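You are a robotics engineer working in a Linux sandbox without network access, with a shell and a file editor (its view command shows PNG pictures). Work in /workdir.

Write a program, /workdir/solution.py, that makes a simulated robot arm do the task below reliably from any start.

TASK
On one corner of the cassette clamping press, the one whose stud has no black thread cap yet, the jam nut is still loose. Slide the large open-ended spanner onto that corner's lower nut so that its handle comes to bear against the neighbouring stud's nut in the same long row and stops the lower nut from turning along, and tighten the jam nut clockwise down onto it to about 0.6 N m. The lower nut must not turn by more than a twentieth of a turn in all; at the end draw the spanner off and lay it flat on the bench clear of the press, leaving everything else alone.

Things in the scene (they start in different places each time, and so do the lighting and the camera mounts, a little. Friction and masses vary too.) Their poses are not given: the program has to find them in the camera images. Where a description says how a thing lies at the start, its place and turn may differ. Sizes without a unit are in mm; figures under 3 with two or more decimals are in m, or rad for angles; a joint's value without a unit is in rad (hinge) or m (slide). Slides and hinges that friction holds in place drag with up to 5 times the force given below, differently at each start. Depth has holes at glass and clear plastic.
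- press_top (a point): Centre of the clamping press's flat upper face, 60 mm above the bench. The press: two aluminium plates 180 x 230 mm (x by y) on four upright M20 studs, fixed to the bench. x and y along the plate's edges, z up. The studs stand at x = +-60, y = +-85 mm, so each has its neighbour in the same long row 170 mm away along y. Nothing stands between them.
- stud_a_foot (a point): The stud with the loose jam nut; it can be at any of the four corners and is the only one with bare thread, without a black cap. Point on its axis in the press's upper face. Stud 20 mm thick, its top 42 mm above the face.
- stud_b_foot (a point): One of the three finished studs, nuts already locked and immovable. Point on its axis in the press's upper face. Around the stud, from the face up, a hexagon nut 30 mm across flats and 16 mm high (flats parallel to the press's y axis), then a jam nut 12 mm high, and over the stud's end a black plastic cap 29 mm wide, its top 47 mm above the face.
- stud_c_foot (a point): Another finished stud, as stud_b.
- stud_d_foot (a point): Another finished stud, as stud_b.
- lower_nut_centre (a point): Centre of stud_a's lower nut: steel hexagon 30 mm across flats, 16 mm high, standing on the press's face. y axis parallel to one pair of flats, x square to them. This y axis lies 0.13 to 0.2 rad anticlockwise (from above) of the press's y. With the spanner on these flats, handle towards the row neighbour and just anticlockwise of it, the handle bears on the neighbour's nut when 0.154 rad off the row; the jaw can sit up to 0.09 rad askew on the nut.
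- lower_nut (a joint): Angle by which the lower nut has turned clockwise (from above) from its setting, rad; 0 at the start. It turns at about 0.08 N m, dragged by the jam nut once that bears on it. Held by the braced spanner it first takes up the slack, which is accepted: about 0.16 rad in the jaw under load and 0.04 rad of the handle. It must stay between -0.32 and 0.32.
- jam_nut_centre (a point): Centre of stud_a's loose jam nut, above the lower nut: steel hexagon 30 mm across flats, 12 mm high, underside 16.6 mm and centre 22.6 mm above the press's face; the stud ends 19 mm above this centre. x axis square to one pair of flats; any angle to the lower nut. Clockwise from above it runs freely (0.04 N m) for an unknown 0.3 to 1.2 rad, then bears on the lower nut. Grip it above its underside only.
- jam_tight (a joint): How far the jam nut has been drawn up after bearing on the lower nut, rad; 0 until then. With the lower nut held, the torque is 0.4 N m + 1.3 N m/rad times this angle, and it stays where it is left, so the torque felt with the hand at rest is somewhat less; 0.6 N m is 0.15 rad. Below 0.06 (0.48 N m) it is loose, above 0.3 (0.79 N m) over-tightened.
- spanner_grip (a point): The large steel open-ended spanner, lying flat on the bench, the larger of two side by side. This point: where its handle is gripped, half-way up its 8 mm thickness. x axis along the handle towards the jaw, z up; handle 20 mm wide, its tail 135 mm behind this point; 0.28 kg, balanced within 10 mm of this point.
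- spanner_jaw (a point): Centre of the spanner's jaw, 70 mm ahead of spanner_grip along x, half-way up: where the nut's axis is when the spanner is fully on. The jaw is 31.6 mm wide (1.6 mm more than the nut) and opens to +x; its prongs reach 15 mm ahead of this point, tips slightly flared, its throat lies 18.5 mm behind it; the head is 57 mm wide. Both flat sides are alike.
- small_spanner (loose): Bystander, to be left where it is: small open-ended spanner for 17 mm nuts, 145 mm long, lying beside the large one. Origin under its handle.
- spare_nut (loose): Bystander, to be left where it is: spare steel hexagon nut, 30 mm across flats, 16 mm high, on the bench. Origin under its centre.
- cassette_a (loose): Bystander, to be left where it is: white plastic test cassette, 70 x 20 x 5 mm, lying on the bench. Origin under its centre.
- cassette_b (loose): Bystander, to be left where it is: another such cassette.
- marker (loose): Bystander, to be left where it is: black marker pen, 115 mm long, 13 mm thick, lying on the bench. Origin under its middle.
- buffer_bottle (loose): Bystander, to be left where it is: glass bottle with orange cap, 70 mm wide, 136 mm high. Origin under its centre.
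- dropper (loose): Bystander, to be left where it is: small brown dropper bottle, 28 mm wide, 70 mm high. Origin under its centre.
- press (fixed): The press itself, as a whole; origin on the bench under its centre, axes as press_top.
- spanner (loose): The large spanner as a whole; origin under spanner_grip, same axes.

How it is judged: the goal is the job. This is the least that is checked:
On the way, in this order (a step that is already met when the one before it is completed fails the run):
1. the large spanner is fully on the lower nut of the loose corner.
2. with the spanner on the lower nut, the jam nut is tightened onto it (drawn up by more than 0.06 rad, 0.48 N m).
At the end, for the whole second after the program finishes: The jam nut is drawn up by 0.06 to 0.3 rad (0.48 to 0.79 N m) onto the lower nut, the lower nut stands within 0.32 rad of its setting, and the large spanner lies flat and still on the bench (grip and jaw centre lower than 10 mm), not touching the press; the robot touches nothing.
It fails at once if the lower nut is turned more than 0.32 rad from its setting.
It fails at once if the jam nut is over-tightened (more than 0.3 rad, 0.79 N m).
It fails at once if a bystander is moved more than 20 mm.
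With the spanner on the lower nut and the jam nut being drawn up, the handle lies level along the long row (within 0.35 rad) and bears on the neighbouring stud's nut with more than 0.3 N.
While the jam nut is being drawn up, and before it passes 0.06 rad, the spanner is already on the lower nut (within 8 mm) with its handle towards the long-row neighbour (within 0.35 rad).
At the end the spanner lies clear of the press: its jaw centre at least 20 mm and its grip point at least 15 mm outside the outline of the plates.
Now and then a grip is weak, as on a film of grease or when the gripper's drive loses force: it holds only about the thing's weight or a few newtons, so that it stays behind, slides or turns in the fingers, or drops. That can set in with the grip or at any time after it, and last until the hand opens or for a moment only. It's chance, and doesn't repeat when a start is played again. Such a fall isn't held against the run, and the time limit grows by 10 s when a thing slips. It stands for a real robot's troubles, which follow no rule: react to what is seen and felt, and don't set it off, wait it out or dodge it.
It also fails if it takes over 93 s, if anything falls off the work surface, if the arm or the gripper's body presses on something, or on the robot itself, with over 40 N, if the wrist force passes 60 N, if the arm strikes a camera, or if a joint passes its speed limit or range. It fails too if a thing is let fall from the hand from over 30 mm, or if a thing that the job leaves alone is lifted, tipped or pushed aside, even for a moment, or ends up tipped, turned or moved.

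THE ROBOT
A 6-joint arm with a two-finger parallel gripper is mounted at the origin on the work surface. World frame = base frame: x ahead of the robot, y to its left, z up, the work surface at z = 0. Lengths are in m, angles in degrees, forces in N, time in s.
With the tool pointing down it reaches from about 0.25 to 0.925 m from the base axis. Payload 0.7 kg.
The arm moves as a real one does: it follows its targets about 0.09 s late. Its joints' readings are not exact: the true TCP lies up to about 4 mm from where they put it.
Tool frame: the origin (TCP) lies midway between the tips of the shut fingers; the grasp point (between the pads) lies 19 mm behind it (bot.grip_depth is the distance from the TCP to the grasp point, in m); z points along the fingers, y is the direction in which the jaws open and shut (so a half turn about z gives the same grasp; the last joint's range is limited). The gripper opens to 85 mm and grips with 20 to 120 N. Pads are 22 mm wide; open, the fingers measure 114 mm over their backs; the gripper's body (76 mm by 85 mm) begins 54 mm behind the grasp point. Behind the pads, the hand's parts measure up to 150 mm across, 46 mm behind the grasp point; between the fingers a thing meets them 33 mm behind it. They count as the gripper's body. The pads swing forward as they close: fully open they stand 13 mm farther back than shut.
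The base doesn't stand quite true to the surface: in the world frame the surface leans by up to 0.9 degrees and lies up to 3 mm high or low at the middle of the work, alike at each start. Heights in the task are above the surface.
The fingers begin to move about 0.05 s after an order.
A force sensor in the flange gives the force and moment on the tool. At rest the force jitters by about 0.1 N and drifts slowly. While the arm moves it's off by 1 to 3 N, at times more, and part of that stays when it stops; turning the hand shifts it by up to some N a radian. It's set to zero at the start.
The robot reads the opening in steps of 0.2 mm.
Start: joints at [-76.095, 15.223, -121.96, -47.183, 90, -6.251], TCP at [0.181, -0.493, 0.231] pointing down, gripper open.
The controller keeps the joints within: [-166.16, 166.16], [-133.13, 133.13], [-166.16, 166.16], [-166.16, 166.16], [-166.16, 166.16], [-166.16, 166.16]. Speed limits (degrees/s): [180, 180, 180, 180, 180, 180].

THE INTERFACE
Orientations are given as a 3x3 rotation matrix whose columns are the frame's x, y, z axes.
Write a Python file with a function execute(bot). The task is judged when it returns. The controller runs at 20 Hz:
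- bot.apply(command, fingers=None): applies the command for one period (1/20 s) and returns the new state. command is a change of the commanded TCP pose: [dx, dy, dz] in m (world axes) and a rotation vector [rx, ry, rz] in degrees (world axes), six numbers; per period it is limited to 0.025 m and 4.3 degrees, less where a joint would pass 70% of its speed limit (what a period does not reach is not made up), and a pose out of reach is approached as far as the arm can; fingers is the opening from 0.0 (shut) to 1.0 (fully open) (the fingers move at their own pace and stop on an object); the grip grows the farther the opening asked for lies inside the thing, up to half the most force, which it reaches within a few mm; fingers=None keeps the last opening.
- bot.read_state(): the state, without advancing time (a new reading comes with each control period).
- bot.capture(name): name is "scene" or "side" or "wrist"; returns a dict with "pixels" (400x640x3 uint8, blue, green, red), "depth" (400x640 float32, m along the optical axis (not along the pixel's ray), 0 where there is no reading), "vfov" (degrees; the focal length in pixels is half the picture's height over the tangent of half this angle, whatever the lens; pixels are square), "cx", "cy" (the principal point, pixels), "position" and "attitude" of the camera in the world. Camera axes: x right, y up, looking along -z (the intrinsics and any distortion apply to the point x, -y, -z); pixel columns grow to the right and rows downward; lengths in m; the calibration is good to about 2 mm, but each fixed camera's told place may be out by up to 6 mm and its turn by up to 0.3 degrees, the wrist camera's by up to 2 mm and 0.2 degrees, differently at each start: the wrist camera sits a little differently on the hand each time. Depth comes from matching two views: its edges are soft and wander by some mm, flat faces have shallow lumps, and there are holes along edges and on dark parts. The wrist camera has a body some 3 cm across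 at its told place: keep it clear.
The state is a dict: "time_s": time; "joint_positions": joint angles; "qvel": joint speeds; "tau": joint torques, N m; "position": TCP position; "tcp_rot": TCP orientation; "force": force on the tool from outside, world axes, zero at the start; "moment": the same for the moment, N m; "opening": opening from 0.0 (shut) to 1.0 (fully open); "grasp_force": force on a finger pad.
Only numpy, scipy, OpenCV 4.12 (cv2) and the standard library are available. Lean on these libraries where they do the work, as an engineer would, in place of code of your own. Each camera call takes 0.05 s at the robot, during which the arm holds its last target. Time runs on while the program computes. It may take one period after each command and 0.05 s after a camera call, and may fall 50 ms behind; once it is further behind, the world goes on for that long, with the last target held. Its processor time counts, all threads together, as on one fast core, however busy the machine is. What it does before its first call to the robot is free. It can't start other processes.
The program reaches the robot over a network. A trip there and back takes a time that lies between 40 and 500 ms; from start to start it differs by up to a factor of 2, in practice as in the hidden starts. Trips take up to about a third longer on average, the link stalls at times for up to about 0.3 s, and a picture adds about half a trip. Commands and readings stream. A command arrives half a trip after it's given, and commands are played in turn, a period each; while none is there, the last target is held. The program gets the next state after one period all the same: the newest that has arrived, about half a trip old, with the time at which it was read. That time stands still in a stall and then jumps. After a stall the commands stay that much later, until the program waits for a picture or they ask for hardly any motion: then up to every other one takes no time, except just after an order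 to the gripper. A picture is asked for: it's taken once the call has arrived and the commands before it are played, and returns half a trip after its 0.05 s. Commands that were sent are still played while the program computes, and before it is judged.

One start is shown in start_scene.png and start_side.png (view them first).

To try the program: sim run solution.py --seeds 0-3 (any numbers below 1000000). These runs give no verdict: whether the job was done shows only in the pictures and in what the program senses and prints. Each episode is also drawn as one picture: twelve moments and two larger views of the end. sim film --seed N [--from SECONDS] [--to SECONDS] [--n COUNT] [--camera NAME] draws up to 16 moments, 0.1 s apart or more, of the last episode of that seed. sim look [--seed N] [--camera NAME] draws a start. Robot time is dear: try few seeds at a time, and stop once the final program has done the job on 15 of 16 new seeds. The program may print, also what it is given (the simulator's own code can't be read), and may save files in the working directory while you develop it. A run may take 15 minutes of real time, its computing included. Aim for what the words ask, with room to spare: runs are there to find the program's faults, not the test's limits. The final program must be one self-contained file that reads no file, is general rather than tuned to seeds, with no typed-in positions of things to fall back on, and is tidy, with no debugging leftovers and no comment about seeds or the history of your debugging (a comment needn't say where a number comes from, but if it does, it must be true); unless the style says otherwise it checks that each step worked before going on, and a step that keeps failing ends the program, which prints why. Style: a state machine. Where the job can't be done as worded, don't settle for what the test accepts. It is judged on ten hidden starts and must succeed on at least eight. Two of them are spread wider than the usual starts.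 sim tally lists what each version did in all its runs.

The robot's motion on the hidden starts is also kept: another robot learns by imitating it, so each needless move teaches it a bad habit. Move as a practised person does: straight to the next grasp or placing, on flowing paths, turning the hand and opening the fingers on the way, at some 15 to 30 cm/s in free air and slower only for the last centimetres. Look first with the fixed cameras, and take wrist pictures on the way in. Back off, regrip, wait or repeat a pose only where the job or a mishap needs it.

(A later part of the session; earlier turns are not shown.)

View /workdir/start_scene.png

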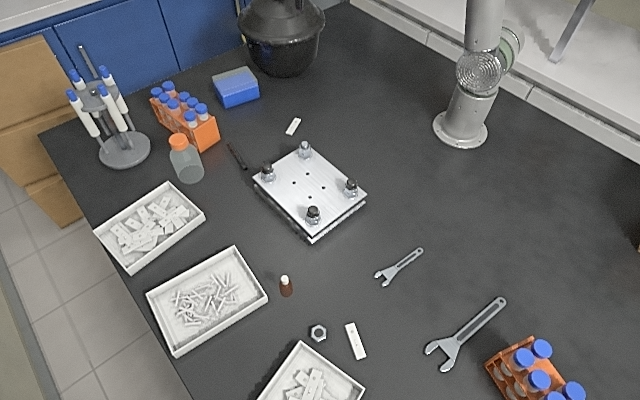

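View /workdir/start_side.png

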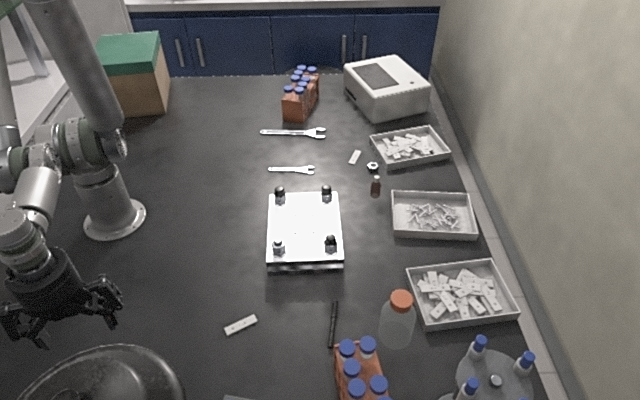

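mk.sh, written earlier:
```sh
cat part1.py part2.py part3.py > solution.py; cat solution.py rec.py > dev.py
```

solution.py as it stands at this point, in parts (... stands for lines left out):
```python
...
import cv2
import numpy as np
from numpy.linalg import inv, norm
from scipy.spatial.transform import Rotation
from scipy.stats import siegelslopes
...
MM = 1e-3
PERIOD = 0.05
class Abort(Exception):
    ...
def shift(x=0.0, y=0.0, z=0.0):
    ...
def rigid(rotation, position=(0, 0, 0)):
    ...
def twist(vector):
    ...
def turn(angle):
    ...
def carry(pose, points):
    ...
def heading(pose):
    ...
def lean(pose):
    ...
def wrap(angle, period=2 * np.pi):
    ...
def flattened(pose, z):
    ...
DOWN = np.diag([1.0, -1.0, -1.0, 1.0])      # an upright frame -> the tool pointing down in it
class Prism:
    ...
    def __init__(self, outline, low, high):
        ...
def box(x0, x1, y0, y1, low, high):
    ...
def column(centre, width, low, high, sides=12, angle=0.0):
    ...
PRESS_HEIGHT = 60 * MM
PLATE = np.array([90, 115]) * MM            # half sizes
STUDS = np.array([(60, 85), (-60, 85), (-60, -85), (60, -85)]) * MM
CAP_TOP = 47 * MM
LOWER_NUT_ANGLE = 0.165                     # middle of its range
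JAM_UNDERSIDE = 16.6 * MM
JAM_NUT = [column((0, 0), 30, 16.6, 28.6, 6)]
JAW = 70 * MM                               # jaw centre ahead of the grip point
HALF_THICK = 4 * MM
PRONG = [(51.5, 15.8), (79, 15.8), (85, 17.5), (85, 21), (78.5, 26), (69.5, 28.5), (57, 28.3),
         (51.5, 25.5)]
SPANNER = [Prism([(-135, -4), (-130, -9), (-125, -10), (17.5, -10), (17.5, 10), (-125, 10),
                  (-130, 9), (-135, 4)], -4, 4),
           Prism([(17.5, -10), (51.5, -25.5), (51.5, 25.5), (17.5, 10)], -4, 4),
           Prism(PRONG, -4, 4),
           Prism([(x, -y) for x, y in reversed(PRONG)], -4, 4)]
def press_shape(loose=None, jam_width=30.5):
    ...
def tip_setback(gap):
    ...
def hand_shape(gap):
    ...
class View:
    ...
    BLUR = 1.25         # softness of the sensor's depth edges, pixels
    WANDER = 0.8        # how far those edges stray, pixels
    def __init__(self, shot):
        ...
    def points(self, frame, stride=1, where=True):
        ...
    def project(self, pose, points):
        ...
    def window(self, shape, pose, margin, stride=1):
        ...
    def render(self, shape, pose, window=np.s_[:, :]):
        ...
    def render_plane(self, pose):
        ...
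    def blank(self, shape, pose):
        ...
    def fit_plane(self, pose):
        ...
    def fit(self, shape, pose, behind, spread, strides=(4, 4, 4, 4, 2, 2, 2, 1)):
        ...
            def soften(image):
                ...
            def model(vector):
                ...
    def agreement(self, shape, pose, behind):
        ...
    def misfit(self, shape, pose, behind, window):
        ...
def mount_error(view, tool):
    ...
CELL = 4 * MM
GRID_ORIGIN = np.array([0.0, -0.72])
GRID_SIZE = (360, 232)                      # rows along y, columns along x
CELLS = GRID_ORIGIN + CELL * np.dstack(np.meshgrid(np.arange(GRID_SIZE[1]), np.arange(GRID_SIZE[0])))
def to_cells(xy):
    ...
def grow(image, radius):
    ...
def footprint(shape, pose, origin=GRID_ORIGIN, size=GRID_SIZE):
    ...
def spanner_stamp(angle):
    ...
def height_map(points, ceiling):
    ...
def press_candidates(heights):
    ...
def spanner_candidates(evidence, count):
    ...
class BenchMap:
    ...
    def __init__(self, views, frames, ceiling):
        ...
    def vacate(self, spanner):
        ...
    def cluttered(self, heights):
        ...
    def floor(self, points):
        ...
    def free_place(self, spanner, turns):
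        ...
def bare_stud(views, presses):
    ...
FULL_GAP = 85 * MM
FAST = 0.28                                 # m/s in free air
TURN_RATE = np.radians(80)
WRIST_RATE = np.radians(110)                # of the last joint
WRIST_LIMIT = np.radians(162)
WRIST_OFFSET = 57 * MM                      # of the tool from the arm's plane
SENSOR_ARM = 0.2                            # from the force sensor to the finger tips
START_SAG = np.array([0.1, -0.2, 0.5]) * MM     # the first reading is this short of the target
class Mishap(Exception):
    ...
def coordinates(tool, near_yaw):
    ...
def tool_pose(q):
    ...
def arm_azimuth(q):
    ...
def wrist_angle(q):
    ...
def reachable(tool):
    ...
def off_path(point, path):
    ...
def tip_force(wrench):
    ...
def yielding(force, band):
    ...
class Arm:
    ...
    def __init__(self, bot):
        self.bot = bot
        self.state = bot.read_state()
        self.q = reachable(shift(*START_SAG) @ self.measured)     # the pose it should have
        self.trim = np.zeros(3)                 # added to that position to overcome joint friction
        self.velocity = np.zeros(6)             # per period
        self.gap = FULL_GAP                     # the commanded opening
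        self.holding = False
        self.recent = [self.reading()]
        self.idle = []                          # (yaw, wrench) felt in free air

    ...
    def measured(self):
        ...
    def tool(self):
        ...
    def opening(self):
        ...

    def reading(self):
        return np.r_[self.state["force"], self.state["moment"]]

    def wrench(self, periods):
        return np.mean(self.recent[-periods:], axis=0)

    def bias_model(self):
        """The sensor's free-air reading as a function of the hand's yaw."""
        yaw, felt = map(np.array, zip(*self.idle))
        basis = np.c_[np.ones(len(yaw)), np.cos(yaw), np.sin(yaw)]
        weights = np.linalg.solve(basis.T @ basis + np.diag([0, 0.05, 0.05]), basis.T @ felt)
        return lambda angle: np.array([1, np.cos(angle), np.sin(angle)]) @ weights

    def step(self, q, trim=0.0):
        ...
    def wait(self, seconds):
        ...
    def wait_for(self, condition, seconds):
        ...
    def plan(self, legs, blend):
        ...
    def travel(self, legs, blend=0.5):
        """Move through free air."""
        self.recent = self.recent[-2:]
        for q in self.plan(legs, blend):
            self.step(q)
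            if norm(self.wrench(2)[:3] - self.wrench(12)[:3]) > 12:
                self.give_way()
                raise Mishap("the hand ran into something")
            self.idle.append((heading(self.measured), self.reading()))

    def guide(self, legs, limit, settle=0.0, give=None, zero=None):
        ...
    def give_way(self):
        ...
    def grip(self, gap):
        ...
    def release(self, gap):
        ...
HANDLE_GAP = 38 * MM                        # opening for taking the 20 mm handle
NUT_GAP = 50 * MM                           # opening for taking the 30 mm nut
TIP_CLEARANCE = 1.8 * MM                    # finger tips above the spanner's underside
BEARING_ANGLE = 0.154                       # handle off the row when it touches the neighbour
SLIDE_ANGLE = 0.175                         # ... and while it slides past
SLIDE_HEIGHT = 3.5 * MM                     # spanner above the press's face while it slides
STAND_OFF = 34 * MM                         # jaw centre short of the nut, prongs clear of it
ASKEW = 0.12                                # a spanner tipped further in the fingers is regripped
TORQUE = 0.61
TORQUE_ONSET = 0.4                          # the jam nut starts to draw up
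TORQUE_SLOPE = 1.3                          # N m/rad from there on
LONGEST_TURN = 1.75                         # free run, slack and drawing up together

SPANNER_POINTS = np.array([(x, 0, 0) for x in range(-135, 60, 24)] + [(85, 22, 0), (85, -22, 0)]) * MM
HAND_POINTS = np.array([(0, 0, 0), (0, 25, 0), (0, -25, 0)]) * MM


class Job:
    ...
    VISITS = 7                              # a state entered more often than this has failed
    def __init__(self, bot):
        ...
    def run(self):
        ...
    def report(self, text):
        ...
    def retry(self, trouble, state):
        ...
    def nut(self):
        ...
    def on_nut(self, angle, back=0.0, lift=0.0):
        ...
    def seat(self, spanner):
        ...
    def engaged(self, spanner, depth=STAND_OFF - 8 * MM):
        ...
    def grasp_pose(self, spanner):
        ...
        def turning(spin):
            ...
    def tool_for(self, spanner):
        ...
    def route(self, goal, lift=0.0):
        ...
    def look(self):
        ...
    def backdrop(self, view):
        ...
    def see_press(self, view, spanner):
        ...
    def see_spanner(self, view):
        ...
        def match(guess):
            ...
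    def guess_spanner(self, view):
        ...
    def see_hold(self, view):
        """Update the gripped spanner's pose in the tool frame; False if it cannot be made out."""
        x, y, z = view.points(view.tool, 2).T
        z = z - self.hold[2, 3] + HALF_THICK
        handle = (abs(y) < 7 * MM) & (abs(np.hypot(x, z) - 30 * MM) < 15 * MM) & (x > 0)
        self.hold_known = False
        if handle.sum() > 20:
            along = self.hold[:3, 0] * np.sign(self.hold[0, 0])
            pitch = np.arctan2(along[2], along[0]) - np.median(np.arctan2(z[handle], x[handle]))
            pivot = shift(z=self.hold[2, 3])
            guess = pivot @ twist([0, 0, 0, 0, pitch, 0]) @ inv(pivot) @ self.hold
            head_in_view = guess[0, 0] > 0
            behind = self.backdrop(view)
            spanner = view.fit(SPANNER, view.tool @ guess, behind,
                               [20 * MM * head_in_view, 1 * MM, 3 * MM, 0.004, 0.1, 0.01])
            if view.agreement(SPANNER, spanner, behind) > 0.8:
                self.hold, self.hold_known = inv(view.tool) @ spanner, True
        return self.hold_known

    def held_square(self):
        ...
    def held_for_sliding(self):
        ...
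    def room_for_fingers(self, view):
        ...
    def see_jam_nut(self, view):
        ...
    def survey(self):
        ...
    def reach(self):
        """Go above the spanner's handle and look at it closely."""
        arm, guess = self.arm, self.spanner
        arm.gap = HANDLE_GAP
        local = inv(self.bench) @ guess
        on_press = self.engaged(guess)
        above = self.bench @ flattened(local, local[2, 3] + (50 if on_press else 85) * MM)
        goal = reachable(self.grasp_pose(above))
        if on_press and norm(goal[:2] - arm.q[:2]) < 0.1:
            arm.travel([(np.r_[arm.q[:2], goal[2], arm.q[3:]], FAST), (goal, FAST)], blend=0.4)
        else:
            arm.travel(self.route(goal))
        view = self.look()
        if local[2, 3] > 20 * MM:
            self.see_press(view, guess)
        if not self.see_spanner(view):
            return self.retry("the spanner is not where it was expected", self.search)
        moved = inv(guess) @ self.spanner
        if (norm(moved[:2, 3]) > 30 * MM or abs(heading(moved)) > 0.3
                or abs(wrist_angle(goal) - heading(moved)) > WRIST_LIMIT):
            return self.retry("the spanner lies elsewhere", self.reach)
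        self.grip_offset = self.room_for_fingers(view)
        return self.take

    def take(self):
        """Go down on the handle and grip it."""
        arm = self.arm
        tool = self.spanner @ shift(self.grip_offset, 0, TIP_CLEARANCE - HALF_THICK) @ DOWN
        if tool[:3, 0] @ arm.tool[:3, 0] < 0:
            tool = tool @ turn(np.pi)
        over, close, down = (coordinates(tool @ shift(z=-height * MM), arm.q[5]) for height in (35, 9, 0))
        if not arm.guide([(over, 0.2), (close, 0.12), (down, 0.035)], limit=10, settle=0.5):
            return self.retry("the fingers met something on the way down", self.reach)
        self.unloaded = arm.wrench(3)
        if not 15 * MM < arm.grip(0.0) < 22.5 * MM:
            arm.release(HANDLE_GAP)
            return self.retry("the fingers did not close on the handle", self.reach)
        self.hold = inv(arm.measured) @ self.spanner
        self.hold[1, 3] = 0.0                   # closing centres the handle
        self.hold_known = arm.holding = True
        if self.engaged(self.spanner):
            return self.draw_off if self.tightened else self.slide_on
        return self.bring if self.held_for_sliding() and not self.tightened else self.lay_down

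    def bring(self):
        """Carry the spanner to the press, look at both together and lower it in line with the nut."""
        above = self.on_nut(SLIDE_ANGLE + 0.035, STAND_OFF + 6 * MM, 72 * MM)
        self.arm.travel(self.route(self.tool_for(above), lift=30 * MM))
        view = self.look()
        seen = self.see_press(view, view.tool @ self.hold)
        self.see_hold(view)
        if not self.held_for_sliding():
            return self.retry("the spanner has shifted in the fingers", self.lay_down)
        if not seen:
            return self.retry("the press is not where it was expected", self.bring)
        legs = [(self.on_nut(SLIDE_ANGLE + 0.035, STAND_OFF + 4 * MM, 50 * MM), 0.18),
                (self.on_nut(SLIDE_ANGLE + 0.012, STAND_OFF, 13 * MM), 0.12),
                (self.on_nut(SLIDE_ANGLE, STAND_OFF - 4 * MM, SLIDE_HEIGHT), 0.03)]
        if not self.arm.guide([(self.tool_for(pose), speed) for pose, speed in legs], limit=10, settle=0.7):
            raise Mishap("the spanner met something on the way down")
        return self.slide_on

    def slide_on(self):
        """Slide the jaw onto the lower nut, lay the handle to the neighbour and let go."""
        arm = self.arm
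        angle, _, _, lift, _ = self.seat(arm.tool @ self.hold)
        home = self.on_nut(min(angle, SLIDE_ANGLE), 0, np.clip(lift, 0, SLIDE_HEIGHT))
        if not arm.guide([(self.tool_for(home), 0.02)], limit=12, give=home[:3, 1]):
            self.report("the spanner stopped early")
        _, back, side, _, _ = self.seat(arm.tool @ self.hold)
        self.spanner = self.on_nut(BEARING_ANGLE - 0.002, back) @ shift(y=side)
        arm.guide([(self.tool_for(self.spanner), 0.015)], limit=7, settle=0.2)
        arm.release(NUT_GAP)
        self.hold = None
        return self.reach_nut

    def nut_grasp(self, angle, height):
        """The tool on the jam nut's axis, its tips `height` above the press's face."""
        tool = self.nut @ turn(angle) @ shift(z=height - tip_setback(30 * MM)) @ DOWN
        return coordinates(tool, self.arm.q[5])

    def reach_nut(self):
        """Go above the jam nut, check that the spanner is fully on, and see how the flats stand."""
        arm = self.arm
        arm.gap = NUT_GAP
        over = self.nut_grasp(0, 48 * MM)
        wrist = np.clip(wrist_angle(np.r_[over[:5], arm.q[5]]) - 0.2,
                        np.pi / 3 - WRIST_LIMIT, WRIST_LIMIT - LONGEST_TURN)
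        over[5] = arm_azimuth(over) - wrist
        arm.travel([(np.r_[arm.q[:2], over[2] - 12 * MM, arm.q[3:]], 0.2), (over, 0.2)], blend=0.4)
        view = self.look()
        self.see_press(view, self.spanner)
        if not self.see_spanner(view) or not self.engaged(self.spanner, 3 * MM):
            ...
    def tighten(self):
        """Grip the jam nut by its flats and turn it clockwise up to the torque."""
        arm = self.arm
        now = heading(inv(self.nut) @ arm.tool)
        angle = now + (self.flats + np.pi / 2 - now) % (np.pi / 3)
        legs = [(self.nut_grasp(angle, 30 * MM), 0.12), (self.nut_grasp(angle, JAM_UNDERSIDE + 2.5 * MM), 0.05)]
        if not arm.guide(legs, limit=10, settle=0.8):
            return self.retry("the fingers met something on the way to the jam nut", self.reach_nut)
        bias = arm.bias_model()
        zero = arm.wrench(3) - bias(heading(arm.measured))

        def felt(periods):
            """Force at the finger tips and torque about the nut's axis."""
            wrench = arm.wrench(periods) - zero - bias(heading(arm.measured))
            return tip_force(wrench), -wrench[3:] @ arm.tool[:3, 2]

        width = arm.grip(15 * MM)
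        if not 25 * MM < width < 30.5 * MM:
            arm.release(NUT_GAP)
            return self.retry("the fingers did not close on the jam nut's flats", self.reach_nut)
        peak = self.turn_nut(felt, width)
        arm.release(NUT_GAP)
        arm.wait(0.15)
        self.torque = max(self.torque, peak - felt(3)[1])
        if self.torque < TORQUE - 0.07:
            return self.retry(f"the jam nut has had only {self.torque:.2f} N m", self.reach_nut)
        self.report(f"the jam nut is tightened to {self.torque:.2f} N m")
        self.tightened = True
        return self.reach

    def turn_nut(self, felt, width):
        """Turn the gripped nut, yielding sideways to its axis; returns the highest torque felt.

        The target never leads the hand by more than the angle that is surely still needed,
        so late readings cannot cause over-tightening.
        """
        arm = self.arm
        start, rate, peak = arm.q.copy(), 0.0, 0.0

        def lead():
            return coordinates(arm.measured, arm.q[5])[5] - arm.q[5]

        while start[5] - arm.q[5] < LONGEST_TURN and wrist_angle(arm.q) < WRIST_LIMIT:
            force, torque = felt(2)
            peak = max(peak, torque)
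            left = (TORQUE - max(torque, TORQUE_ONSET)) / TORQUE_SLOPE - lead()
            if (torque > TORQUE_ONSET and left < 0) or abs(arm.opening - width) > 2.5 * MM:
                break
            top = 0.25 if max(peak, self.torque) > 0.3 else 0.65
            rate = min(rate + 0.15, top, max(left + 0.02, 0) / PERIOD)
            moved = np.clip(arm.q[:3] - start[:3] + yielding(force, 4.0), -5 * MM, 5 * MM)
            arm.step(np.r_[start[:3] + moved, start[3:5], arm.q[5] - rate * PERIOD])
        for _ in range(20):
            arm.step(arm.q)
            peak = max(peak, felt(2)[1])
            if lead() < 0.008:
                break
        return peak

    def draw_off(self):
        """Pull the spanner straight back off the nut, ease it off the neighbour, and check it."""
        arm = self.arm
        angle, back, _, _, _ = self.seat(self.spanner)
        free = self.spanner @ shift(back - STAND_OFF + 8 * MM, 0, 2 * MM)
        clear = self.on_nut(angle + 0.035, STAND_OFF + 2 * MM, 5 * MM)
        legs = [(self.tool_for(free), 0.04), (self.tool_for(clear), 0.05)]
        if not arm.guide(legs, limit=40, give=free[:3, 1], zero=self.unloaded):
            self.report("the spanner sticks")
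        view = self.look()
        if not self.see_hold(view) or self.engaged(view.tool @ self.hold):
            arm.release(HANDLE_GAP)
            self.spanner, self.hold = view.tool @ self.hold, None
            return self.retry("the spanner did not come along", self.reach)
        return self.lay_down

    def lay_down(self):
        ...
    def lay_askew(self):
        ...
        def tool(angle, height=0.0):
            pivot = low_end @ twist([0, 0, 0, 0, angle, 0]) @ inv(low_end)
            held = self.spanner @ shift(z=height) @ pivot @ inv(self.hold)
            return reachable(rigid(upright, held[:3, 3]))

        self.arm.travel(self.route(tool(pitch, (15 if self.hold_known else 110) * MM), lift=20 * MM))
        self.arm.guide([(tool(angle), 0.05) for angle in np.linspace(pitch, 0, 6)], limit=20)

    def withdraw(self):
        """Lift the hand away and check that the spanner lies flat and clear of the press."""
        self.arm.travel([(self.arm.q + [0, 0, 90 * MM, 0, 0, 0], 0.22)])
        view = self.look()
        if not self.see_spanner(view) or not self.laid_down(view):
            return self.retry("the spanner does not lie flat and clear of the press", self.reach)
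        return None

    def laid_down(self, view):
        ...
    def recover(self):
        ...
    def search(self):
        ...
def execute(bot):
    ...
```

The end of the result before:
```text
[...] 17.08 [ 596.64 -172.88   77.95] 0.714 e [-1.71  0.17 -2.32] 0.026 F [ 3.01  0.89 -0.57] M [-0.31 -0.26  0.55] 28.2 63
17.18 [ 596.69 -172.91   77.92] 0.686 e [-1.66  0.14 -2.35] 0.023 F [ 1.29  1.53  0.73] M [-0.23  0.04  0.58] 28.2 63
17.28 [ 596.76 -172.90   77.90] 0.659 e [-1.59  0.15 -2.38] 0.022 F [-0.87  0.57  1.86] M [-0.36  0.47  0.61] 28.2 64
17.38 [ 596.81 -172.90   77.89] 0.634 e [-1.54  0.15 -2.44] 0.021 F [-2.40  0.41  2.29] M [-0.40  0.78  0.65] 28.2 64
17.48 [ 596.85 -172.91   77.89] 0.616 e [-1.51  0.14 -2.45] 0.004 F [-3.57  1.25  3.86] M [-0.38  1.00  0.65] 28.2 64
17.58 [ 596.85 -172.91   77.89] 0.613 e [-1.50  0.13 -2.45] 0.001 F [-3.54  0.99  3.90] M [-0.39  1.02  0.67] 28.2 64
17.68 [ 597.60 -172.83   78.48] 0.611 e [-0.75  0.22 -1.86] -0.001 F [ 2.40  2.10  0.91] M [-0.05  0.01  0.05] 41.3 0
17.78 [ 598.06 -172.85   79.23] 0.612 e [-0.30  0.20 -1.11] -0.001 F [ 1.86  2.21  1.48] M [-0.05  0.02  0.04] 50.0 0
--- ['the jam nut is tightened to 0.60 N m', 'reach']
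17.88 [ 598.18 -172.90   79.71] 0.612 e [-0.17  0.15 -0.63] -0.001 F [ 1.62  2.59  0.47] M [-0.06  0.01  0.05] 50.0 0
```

```bash
cd /workdir; python3 - <<'E'
s=open('part3.py').read()
def rep(a,b):
    global s
    assert s.count(a)==1,(s.count(a),a); s=s.replace(a,b)
def between(a,b,new):
    global s
    i=s.index(a); j=s.index(b,i); s=s[:i]+new+s[j:]
between("    def bias_model","    def step(",'''    def twisting(self, wrench):
        """The torque with which the hand turns something clockwise about the tool's axis."""
        return -wrench[3:] @ self.tool[:3, 2]

''')
rep("        self.idle = []                          # (yaw, wrench) felt in free air\n","")
rep("            self.idle.append((heading(self.measured), self.reading()))\n","")
between("        bias = arm.bias_model()","        width = arm.grip(15","        zero = arm.wrench(3)\n")
rep("peak = self.turn_nut(felt, width)","peak = self.turn_nut(zero, width)")
rep("peak - felt(3)[1])","peak - arm.twisting(arm.wrench(3) - zero))")
between("    def turn_nut","    def draw_off",'''    def turn_nut(self, zero, width):
        """Turn the gripped nut, yielding sideways to its axis; returns the highest torque read.

        The sensor's zero creeps as the hand turns. While the nut runs freely its drag is
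        constant, so any slow change of the reading is taken for that creep. The target never
        leads the hand by more than the angle that is surely still needed, so late readings
        cannot cause over-tightening.
        """
        arm = self.arm
        start, rate, peak, creep, drags = arm.q.copy(), 0.0, 0.0, 0.0, []

        def lead():
            return coordinates(arm.measured, arm.q[5])[5] - arm.q[5]

        while start[5] - arm.q[5] < LONGEST_TURN and wrist_angle(arm.q) < WRIST_LIMIT:
            felt = arm.wrench(2) - zero
            reading = arm.twisting(felt)
            peak, turned = max(peak, reading), start[5] - arm.q[5] - lead()
            if 0.03 < turned < 0.2:
                drags.append(reading)
            elif drags and np.median(drags) < 0.25 and abs(reading - creep - np.median(drags)) < 0.05:
                step = CREEP_SLOPE * rate * PERIOD
                creep += np.clip(reading - creep - np.median(drags), -step, step)
            torque = reading - creep
            left = (TORQUE - max(torque, TORQUE_ONSET)) / TORQUE_SLOPE - lead()
            if (torque > TORQUE_ONSET and left < 0) or abs(arm.opening - width) > 2.5 * MM:
                break
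            top = 0.25 if max(peak - creep, self.torque) > 0.3 else 0.65
            rate = min(rate + 0.15, top, max(left + 0.02, 0) / PERIOD)
            moved = np.clip(arm.q[:3] - start[:3] + yielding(tip_force(felt), 4.0), -5 * MM, 5 * MM)
            arm.step(np.r_[start[:3] + moved, start[3:5], arm.q[5] - rate * PERIOD])
        for _ in range(20):
            arm.step(arm.q)
            peak = max(peak, arm.twisting(arm.wrench(2) - zero))
            if lead() < 0.008:
                break
        return peak

''')
rep("LONGEST_TURN = ","CREEP_SLOPE = 0.12                          # N m/rad by which the sensor's zero may follow the hand\nLONGEST_TURN = ")
between("        view = self.look()\n        if not self.see_hold(view) or self.engaged","    def withdraw",'''        view = self.look()
        seen = self.see_hold(view)
        spanner = view.tool @ self.hold
        if seen and not self.engaged(spanner) and self.seat(spanner)[3] > 2 * MM:
            return self.lay_down
        arm.release(HANDLE_GAP)
        if seen and self.hold[0, 0] > 0:
            self.spanner = spanner
        self.hold = None
        return self.retry("the spanner did not come along", self.reach)

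    def lay_down(self):
        """Lay the spanner flat on the nearest free part of the bench."""
        arm = self.arm
        turns = [change for change in sorted(np.radians(np.arange(-180, 181, 15)), key=abs)
                 if abs(wrist_angle(arm.q) - change) < WRIST_LIMIT - 0.5]
        place = self.bench @ self.map.free_place(inv(self.bench) @ arm.tool @ self.hold, turns[:13])
        arm.travel(self.route(self.laying(place, (45 if self.hold_known else 140) * MM), lift=20 * MM))
        view = self.look()
        self.see_hold(view)
        place = view.bench @ flattened(inv(view.bench) @ place, HALF_THICK)
        if self.held_square():
            arm.guide([(self.laying(place, 8 * MM), 0.14), (self.laying(place, 0), 0.025)],
                      limit=7, settle=0.2)
        else:
            arm.guide([(self.laying(place, 0, tipped), 0.05) for tipped in np.linspace(1, 0, 6)], limit=20)
        arm.release(HANDLE_GAP)
        self.spanner, self.hold = place, None
        return self.withdraw if self.tightened else self.reach

    def laying(self, place, height, tipped=1.0):
        """The tool's coordinates with the spanner's lowest end `height` above its `place`.

        A spanner that hangs askew is laid flat by pivoting it in the fingers about its low
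        end, as `tipped` goes from 1 to 0.
        """
        pitch = 0.0 if self.held_square() else np.arcsin(self.hold[2, 0])
        low_end = shift((85 if pitch > 0 else -135) * MM)

        def tool(angle):
            pivot = low_end @ twist([0, 0, 0, 0, angle, 0]) @ inv(low_end)
            return place @ shift(z=height) @ pivot @ inv(self.hold)

        return reachable(rigid(tool(pitch)[:3, :3], tool(pitch * tipped)[:3, 3]))

''')
rep('''        moved = inv(guess) @ self.spanner
''','''        if self.tightened and self.laid_down(view):
            return None
        moved = inv(guess) @ self.spanner
''')
rep('''                self.hold, self.hold_known = inv(view.tool) @ spanner, True
''','''                self.hold, self.hold_known = inv(view.tool) @ spanner, True
        if not self.hold_known:
            self.arm.wait(0.3)                  # if it has just fallen, the fingers will tell
''')
open('part3.py','w').write(s)
E
sh mk.sh
cat > inj.json <<'E'
{"855992":[["bring",0.95,0.3,30]],"895050":[["bring",0.6,0.5,20.6]],"864530":[["bring",1.55,0.3,30],["lay_down",0.5,0.3,30]],"880019":[["bring",1.0,0.7,20.9],["tighten",2.6,1.5,33]]}
E
sim run devinj.py --seeds 7,8,1,3
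```

```text
seed 7: ran (38.43 s, 3.1 s of it while the program computed)
  peaks (forces smoothed over 0.04 s; joint_speed as a share of its limit): {'wrist_N': 11.42, 'joint_speed': 0.55}
  printed:
      0.0 s  survey
      0.0 s  reach
      4.2 s  take seat 1.189 back -43.5 side -140.3 lift -60.1 lean 0.001
      5.7 s  bring
       INJECT ['bring', 0.95, 0.3, 30, 112] [0.513 0.063 0.135]
      7.4 s  the spanner slipped
      7.4 s  recover
      7.5 s  reach
      8.2 s  the spanner is not where it was expected
      8.2 s  search
      9.5 s  reach
     10.8 s  take seat 0.336 back -38.8 side -45.2 lift -0.3 lean 0.000
     12.9 s  bring
     13.8 s  the spanner slipped
     13.8 s  recover
     13.9 s  reach
     14.6 s  the spanner lies elsewhere
     14.6 s  reach
     15.9 s  take seat 0.342 back -39.4 side -41.1 lift -0.3 lean 0.000
     17.6 s  bring
     20.2 s  slide_on seat 0.175 back 30.2 side -0.0 lift 3.9 lean 0.002 hold [-0.4  0.  -1.9] rev 1 pitch -0.009 yaw 0.001
     22.9 s  reach_nut seat 0.152 back -0.0 side 0.0 lift 0.0 lean 0.000
     24.0 s  tighten seat 0.157 back -0.6 side 0.5 lift -0.3 lean 0.000
     28.8 s  the jam nut is tightened to 0.61 N m
     28.8 s  reach
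     30.0 s  take seat 0.153 back -0.9 side -0.0 lift -0.3 lean 0.000
     31.8 s  draw_off seat 0.153 back -0.9 side -0.3 lift -0.3 lean 0.000 hold [-0.1  0.  -1.7] rev 1 pitch -0.002 yaw 0.001
     33.2 s  lay_down seat 0.188 back 35.0 side -0.0 lift 5.5 lean 0.009 hold [-0.1 -0.  -1.8] rev 1 pitch -0.010 yaw 0.001
     36.0 s  withdraw
     37.0 s  done seat 0.182 back 33.8 side 150.8 lift -59.7 lean 0.000
    /workdir/data/r_855992.pkl
seed 8: stopped at 9.29 s: the force at the wrist passed 60 N (9.29 s, 0.61 s of it while the program computed)
  peaks (forces smoothed over 0.04 s; joint_speed as a share of its limit): {'wrist_N': 65.39, 'joint_speed': 0.56}
  printed:
      0.0 s  survey
      0.0 s  reach
      4.3 s  take seat -2.294 back 200.8 side 53.9 lift -58.5 lean 0.006
      6.0 s  bring
       INJECT ['bring', 0.6, 0.5, 20.6, 110] [0.418 0.206 0.068]
      7.5 s  the spanner slipped
      7.5 s  recover
      7.7 s  reach
      8.3 s  take seat -0.778 back -29.1 side 38.1 lift -67.8 lean 0.039
seed 1: ran (33.84 s, 2.42 s of it while the program computed)
  peaks (forces smoothed over 0.04 s; joint_speed as a share of its limit): {'wrist_N': 13.9, 'joint_speed': 0.57}
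  printed:
      0.0 s  survey
      0.0 s  reach
      4.5 s  take seat -1.867 back 32.5 side 342.4 lift -56.3 lean 0.004
      6.2 s  bring
       INJECT ['bring', 1.55, 0.3, 30, 137] [0.464 0.012 0.124]
      8.5 s  the spanner slipped
      8.5 s  recover
      8.7 s  reach
      9.3 s  the spanner lies elsewhere
      9.3 s  reach
     10.7 s  take seat -0.164 back -65.4 side -83.0 lift -0.3 lean 0.000
     12.3 s  bring
     14.8 s  slide_on seat 0.175 back 30.2 side -0.0 lift 4.3 lean 0.002 hold [10.6 -0.1 -0.1] rev 0 pitch -0.036 yaw -0.002
     17.5 s  reach_nut seat 0.152 back 0.0 side -0.0 lift 0.0 lean 0.000
     18.6 s  tighten seat 0.158 back -0.5 side 0.2 lift -0.4 lean 0.000
     22.0 s  the jam nut is tightened to 0.57 N m
     22.0 s  reach
     23.2 s  take seat 0.154 back -0.4 side -0.2 lift -0.3 lean 0.000
     24.9 s  draw_off seat 0.154 back -0.4 side -0.5 lift -0.3 lean 0.000 hold [ 0.3  0.  -1.7] rev 0 pitch -0.000 yaw -0.001
     26.4 s  the spanner did not come along
     26.4 s  reach
     27.2 s  take seat 0.152 back 0.1 side -0.3 lift -0.3 lean 0.000
     28.7 s  draw_off seat 0.152 back 0.1 side -0.5 lift -0.3 lean 0.000 hold [ 0.2  0.  -1.6] rev 0 pitch -0.000 yaw 0.000
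     30.0 s  lay_down seat 0.189 back 34.2 side 1.1 lift 5.1 lean 0.011 hold [ 0.1 -0.1 -1.7] rev 0 pitch -0.008 yaw -0.001
       INJECT ['lay_down', 0.5, 0.3, 30, 537] [ 0.451 -0.122  0.124]
     31.3 s  the spanner slipped
     31.3 s  recover
     31.5 s  reach
     32.2 s  done seat 0.384 back 7.3 side 136.9 lift -59.7 lean 0.001
    /workdir/data/r_864530.pkl
seed 3: stopped at 10.35 s: the force at the wrist passed 60 N (10.35 s, 1.08 s of it while the program computed)
  peaks (forces smoothed over 0.04 s; joint_speed as a share of its limit): {'wrist_N': 65.16, 'joint_speed': 0.44}
  printed:
      0.0 s  survey
      0.0 s  reach
      4.4 s  take seat -0.792 back 235.9 side -330.9 lift -58.6 lean 0.004
      5.9 s  bring
       INJECT ['bring', 1.0, 0.7, 20.9, 118] [0.567 0.073 0.126]
      8.3 s  the spanner slipped
      8.3 s  recover
      8.5 s  reach
      9.1 s  take seat 0.144 back 26.8 side -10.9 lift -11.5 lean 0.292
seed 1 drawn, picture: /workdir/pics/film_27_1.png
seed 3 drawn, picture: /workdir/pics/film_27_3.png
seed 7 drawn, picture: /workdir/pics/film_27_7.png
seed 8 drawn, picture: /workdir/pics/film_27_8.png
4 run
```

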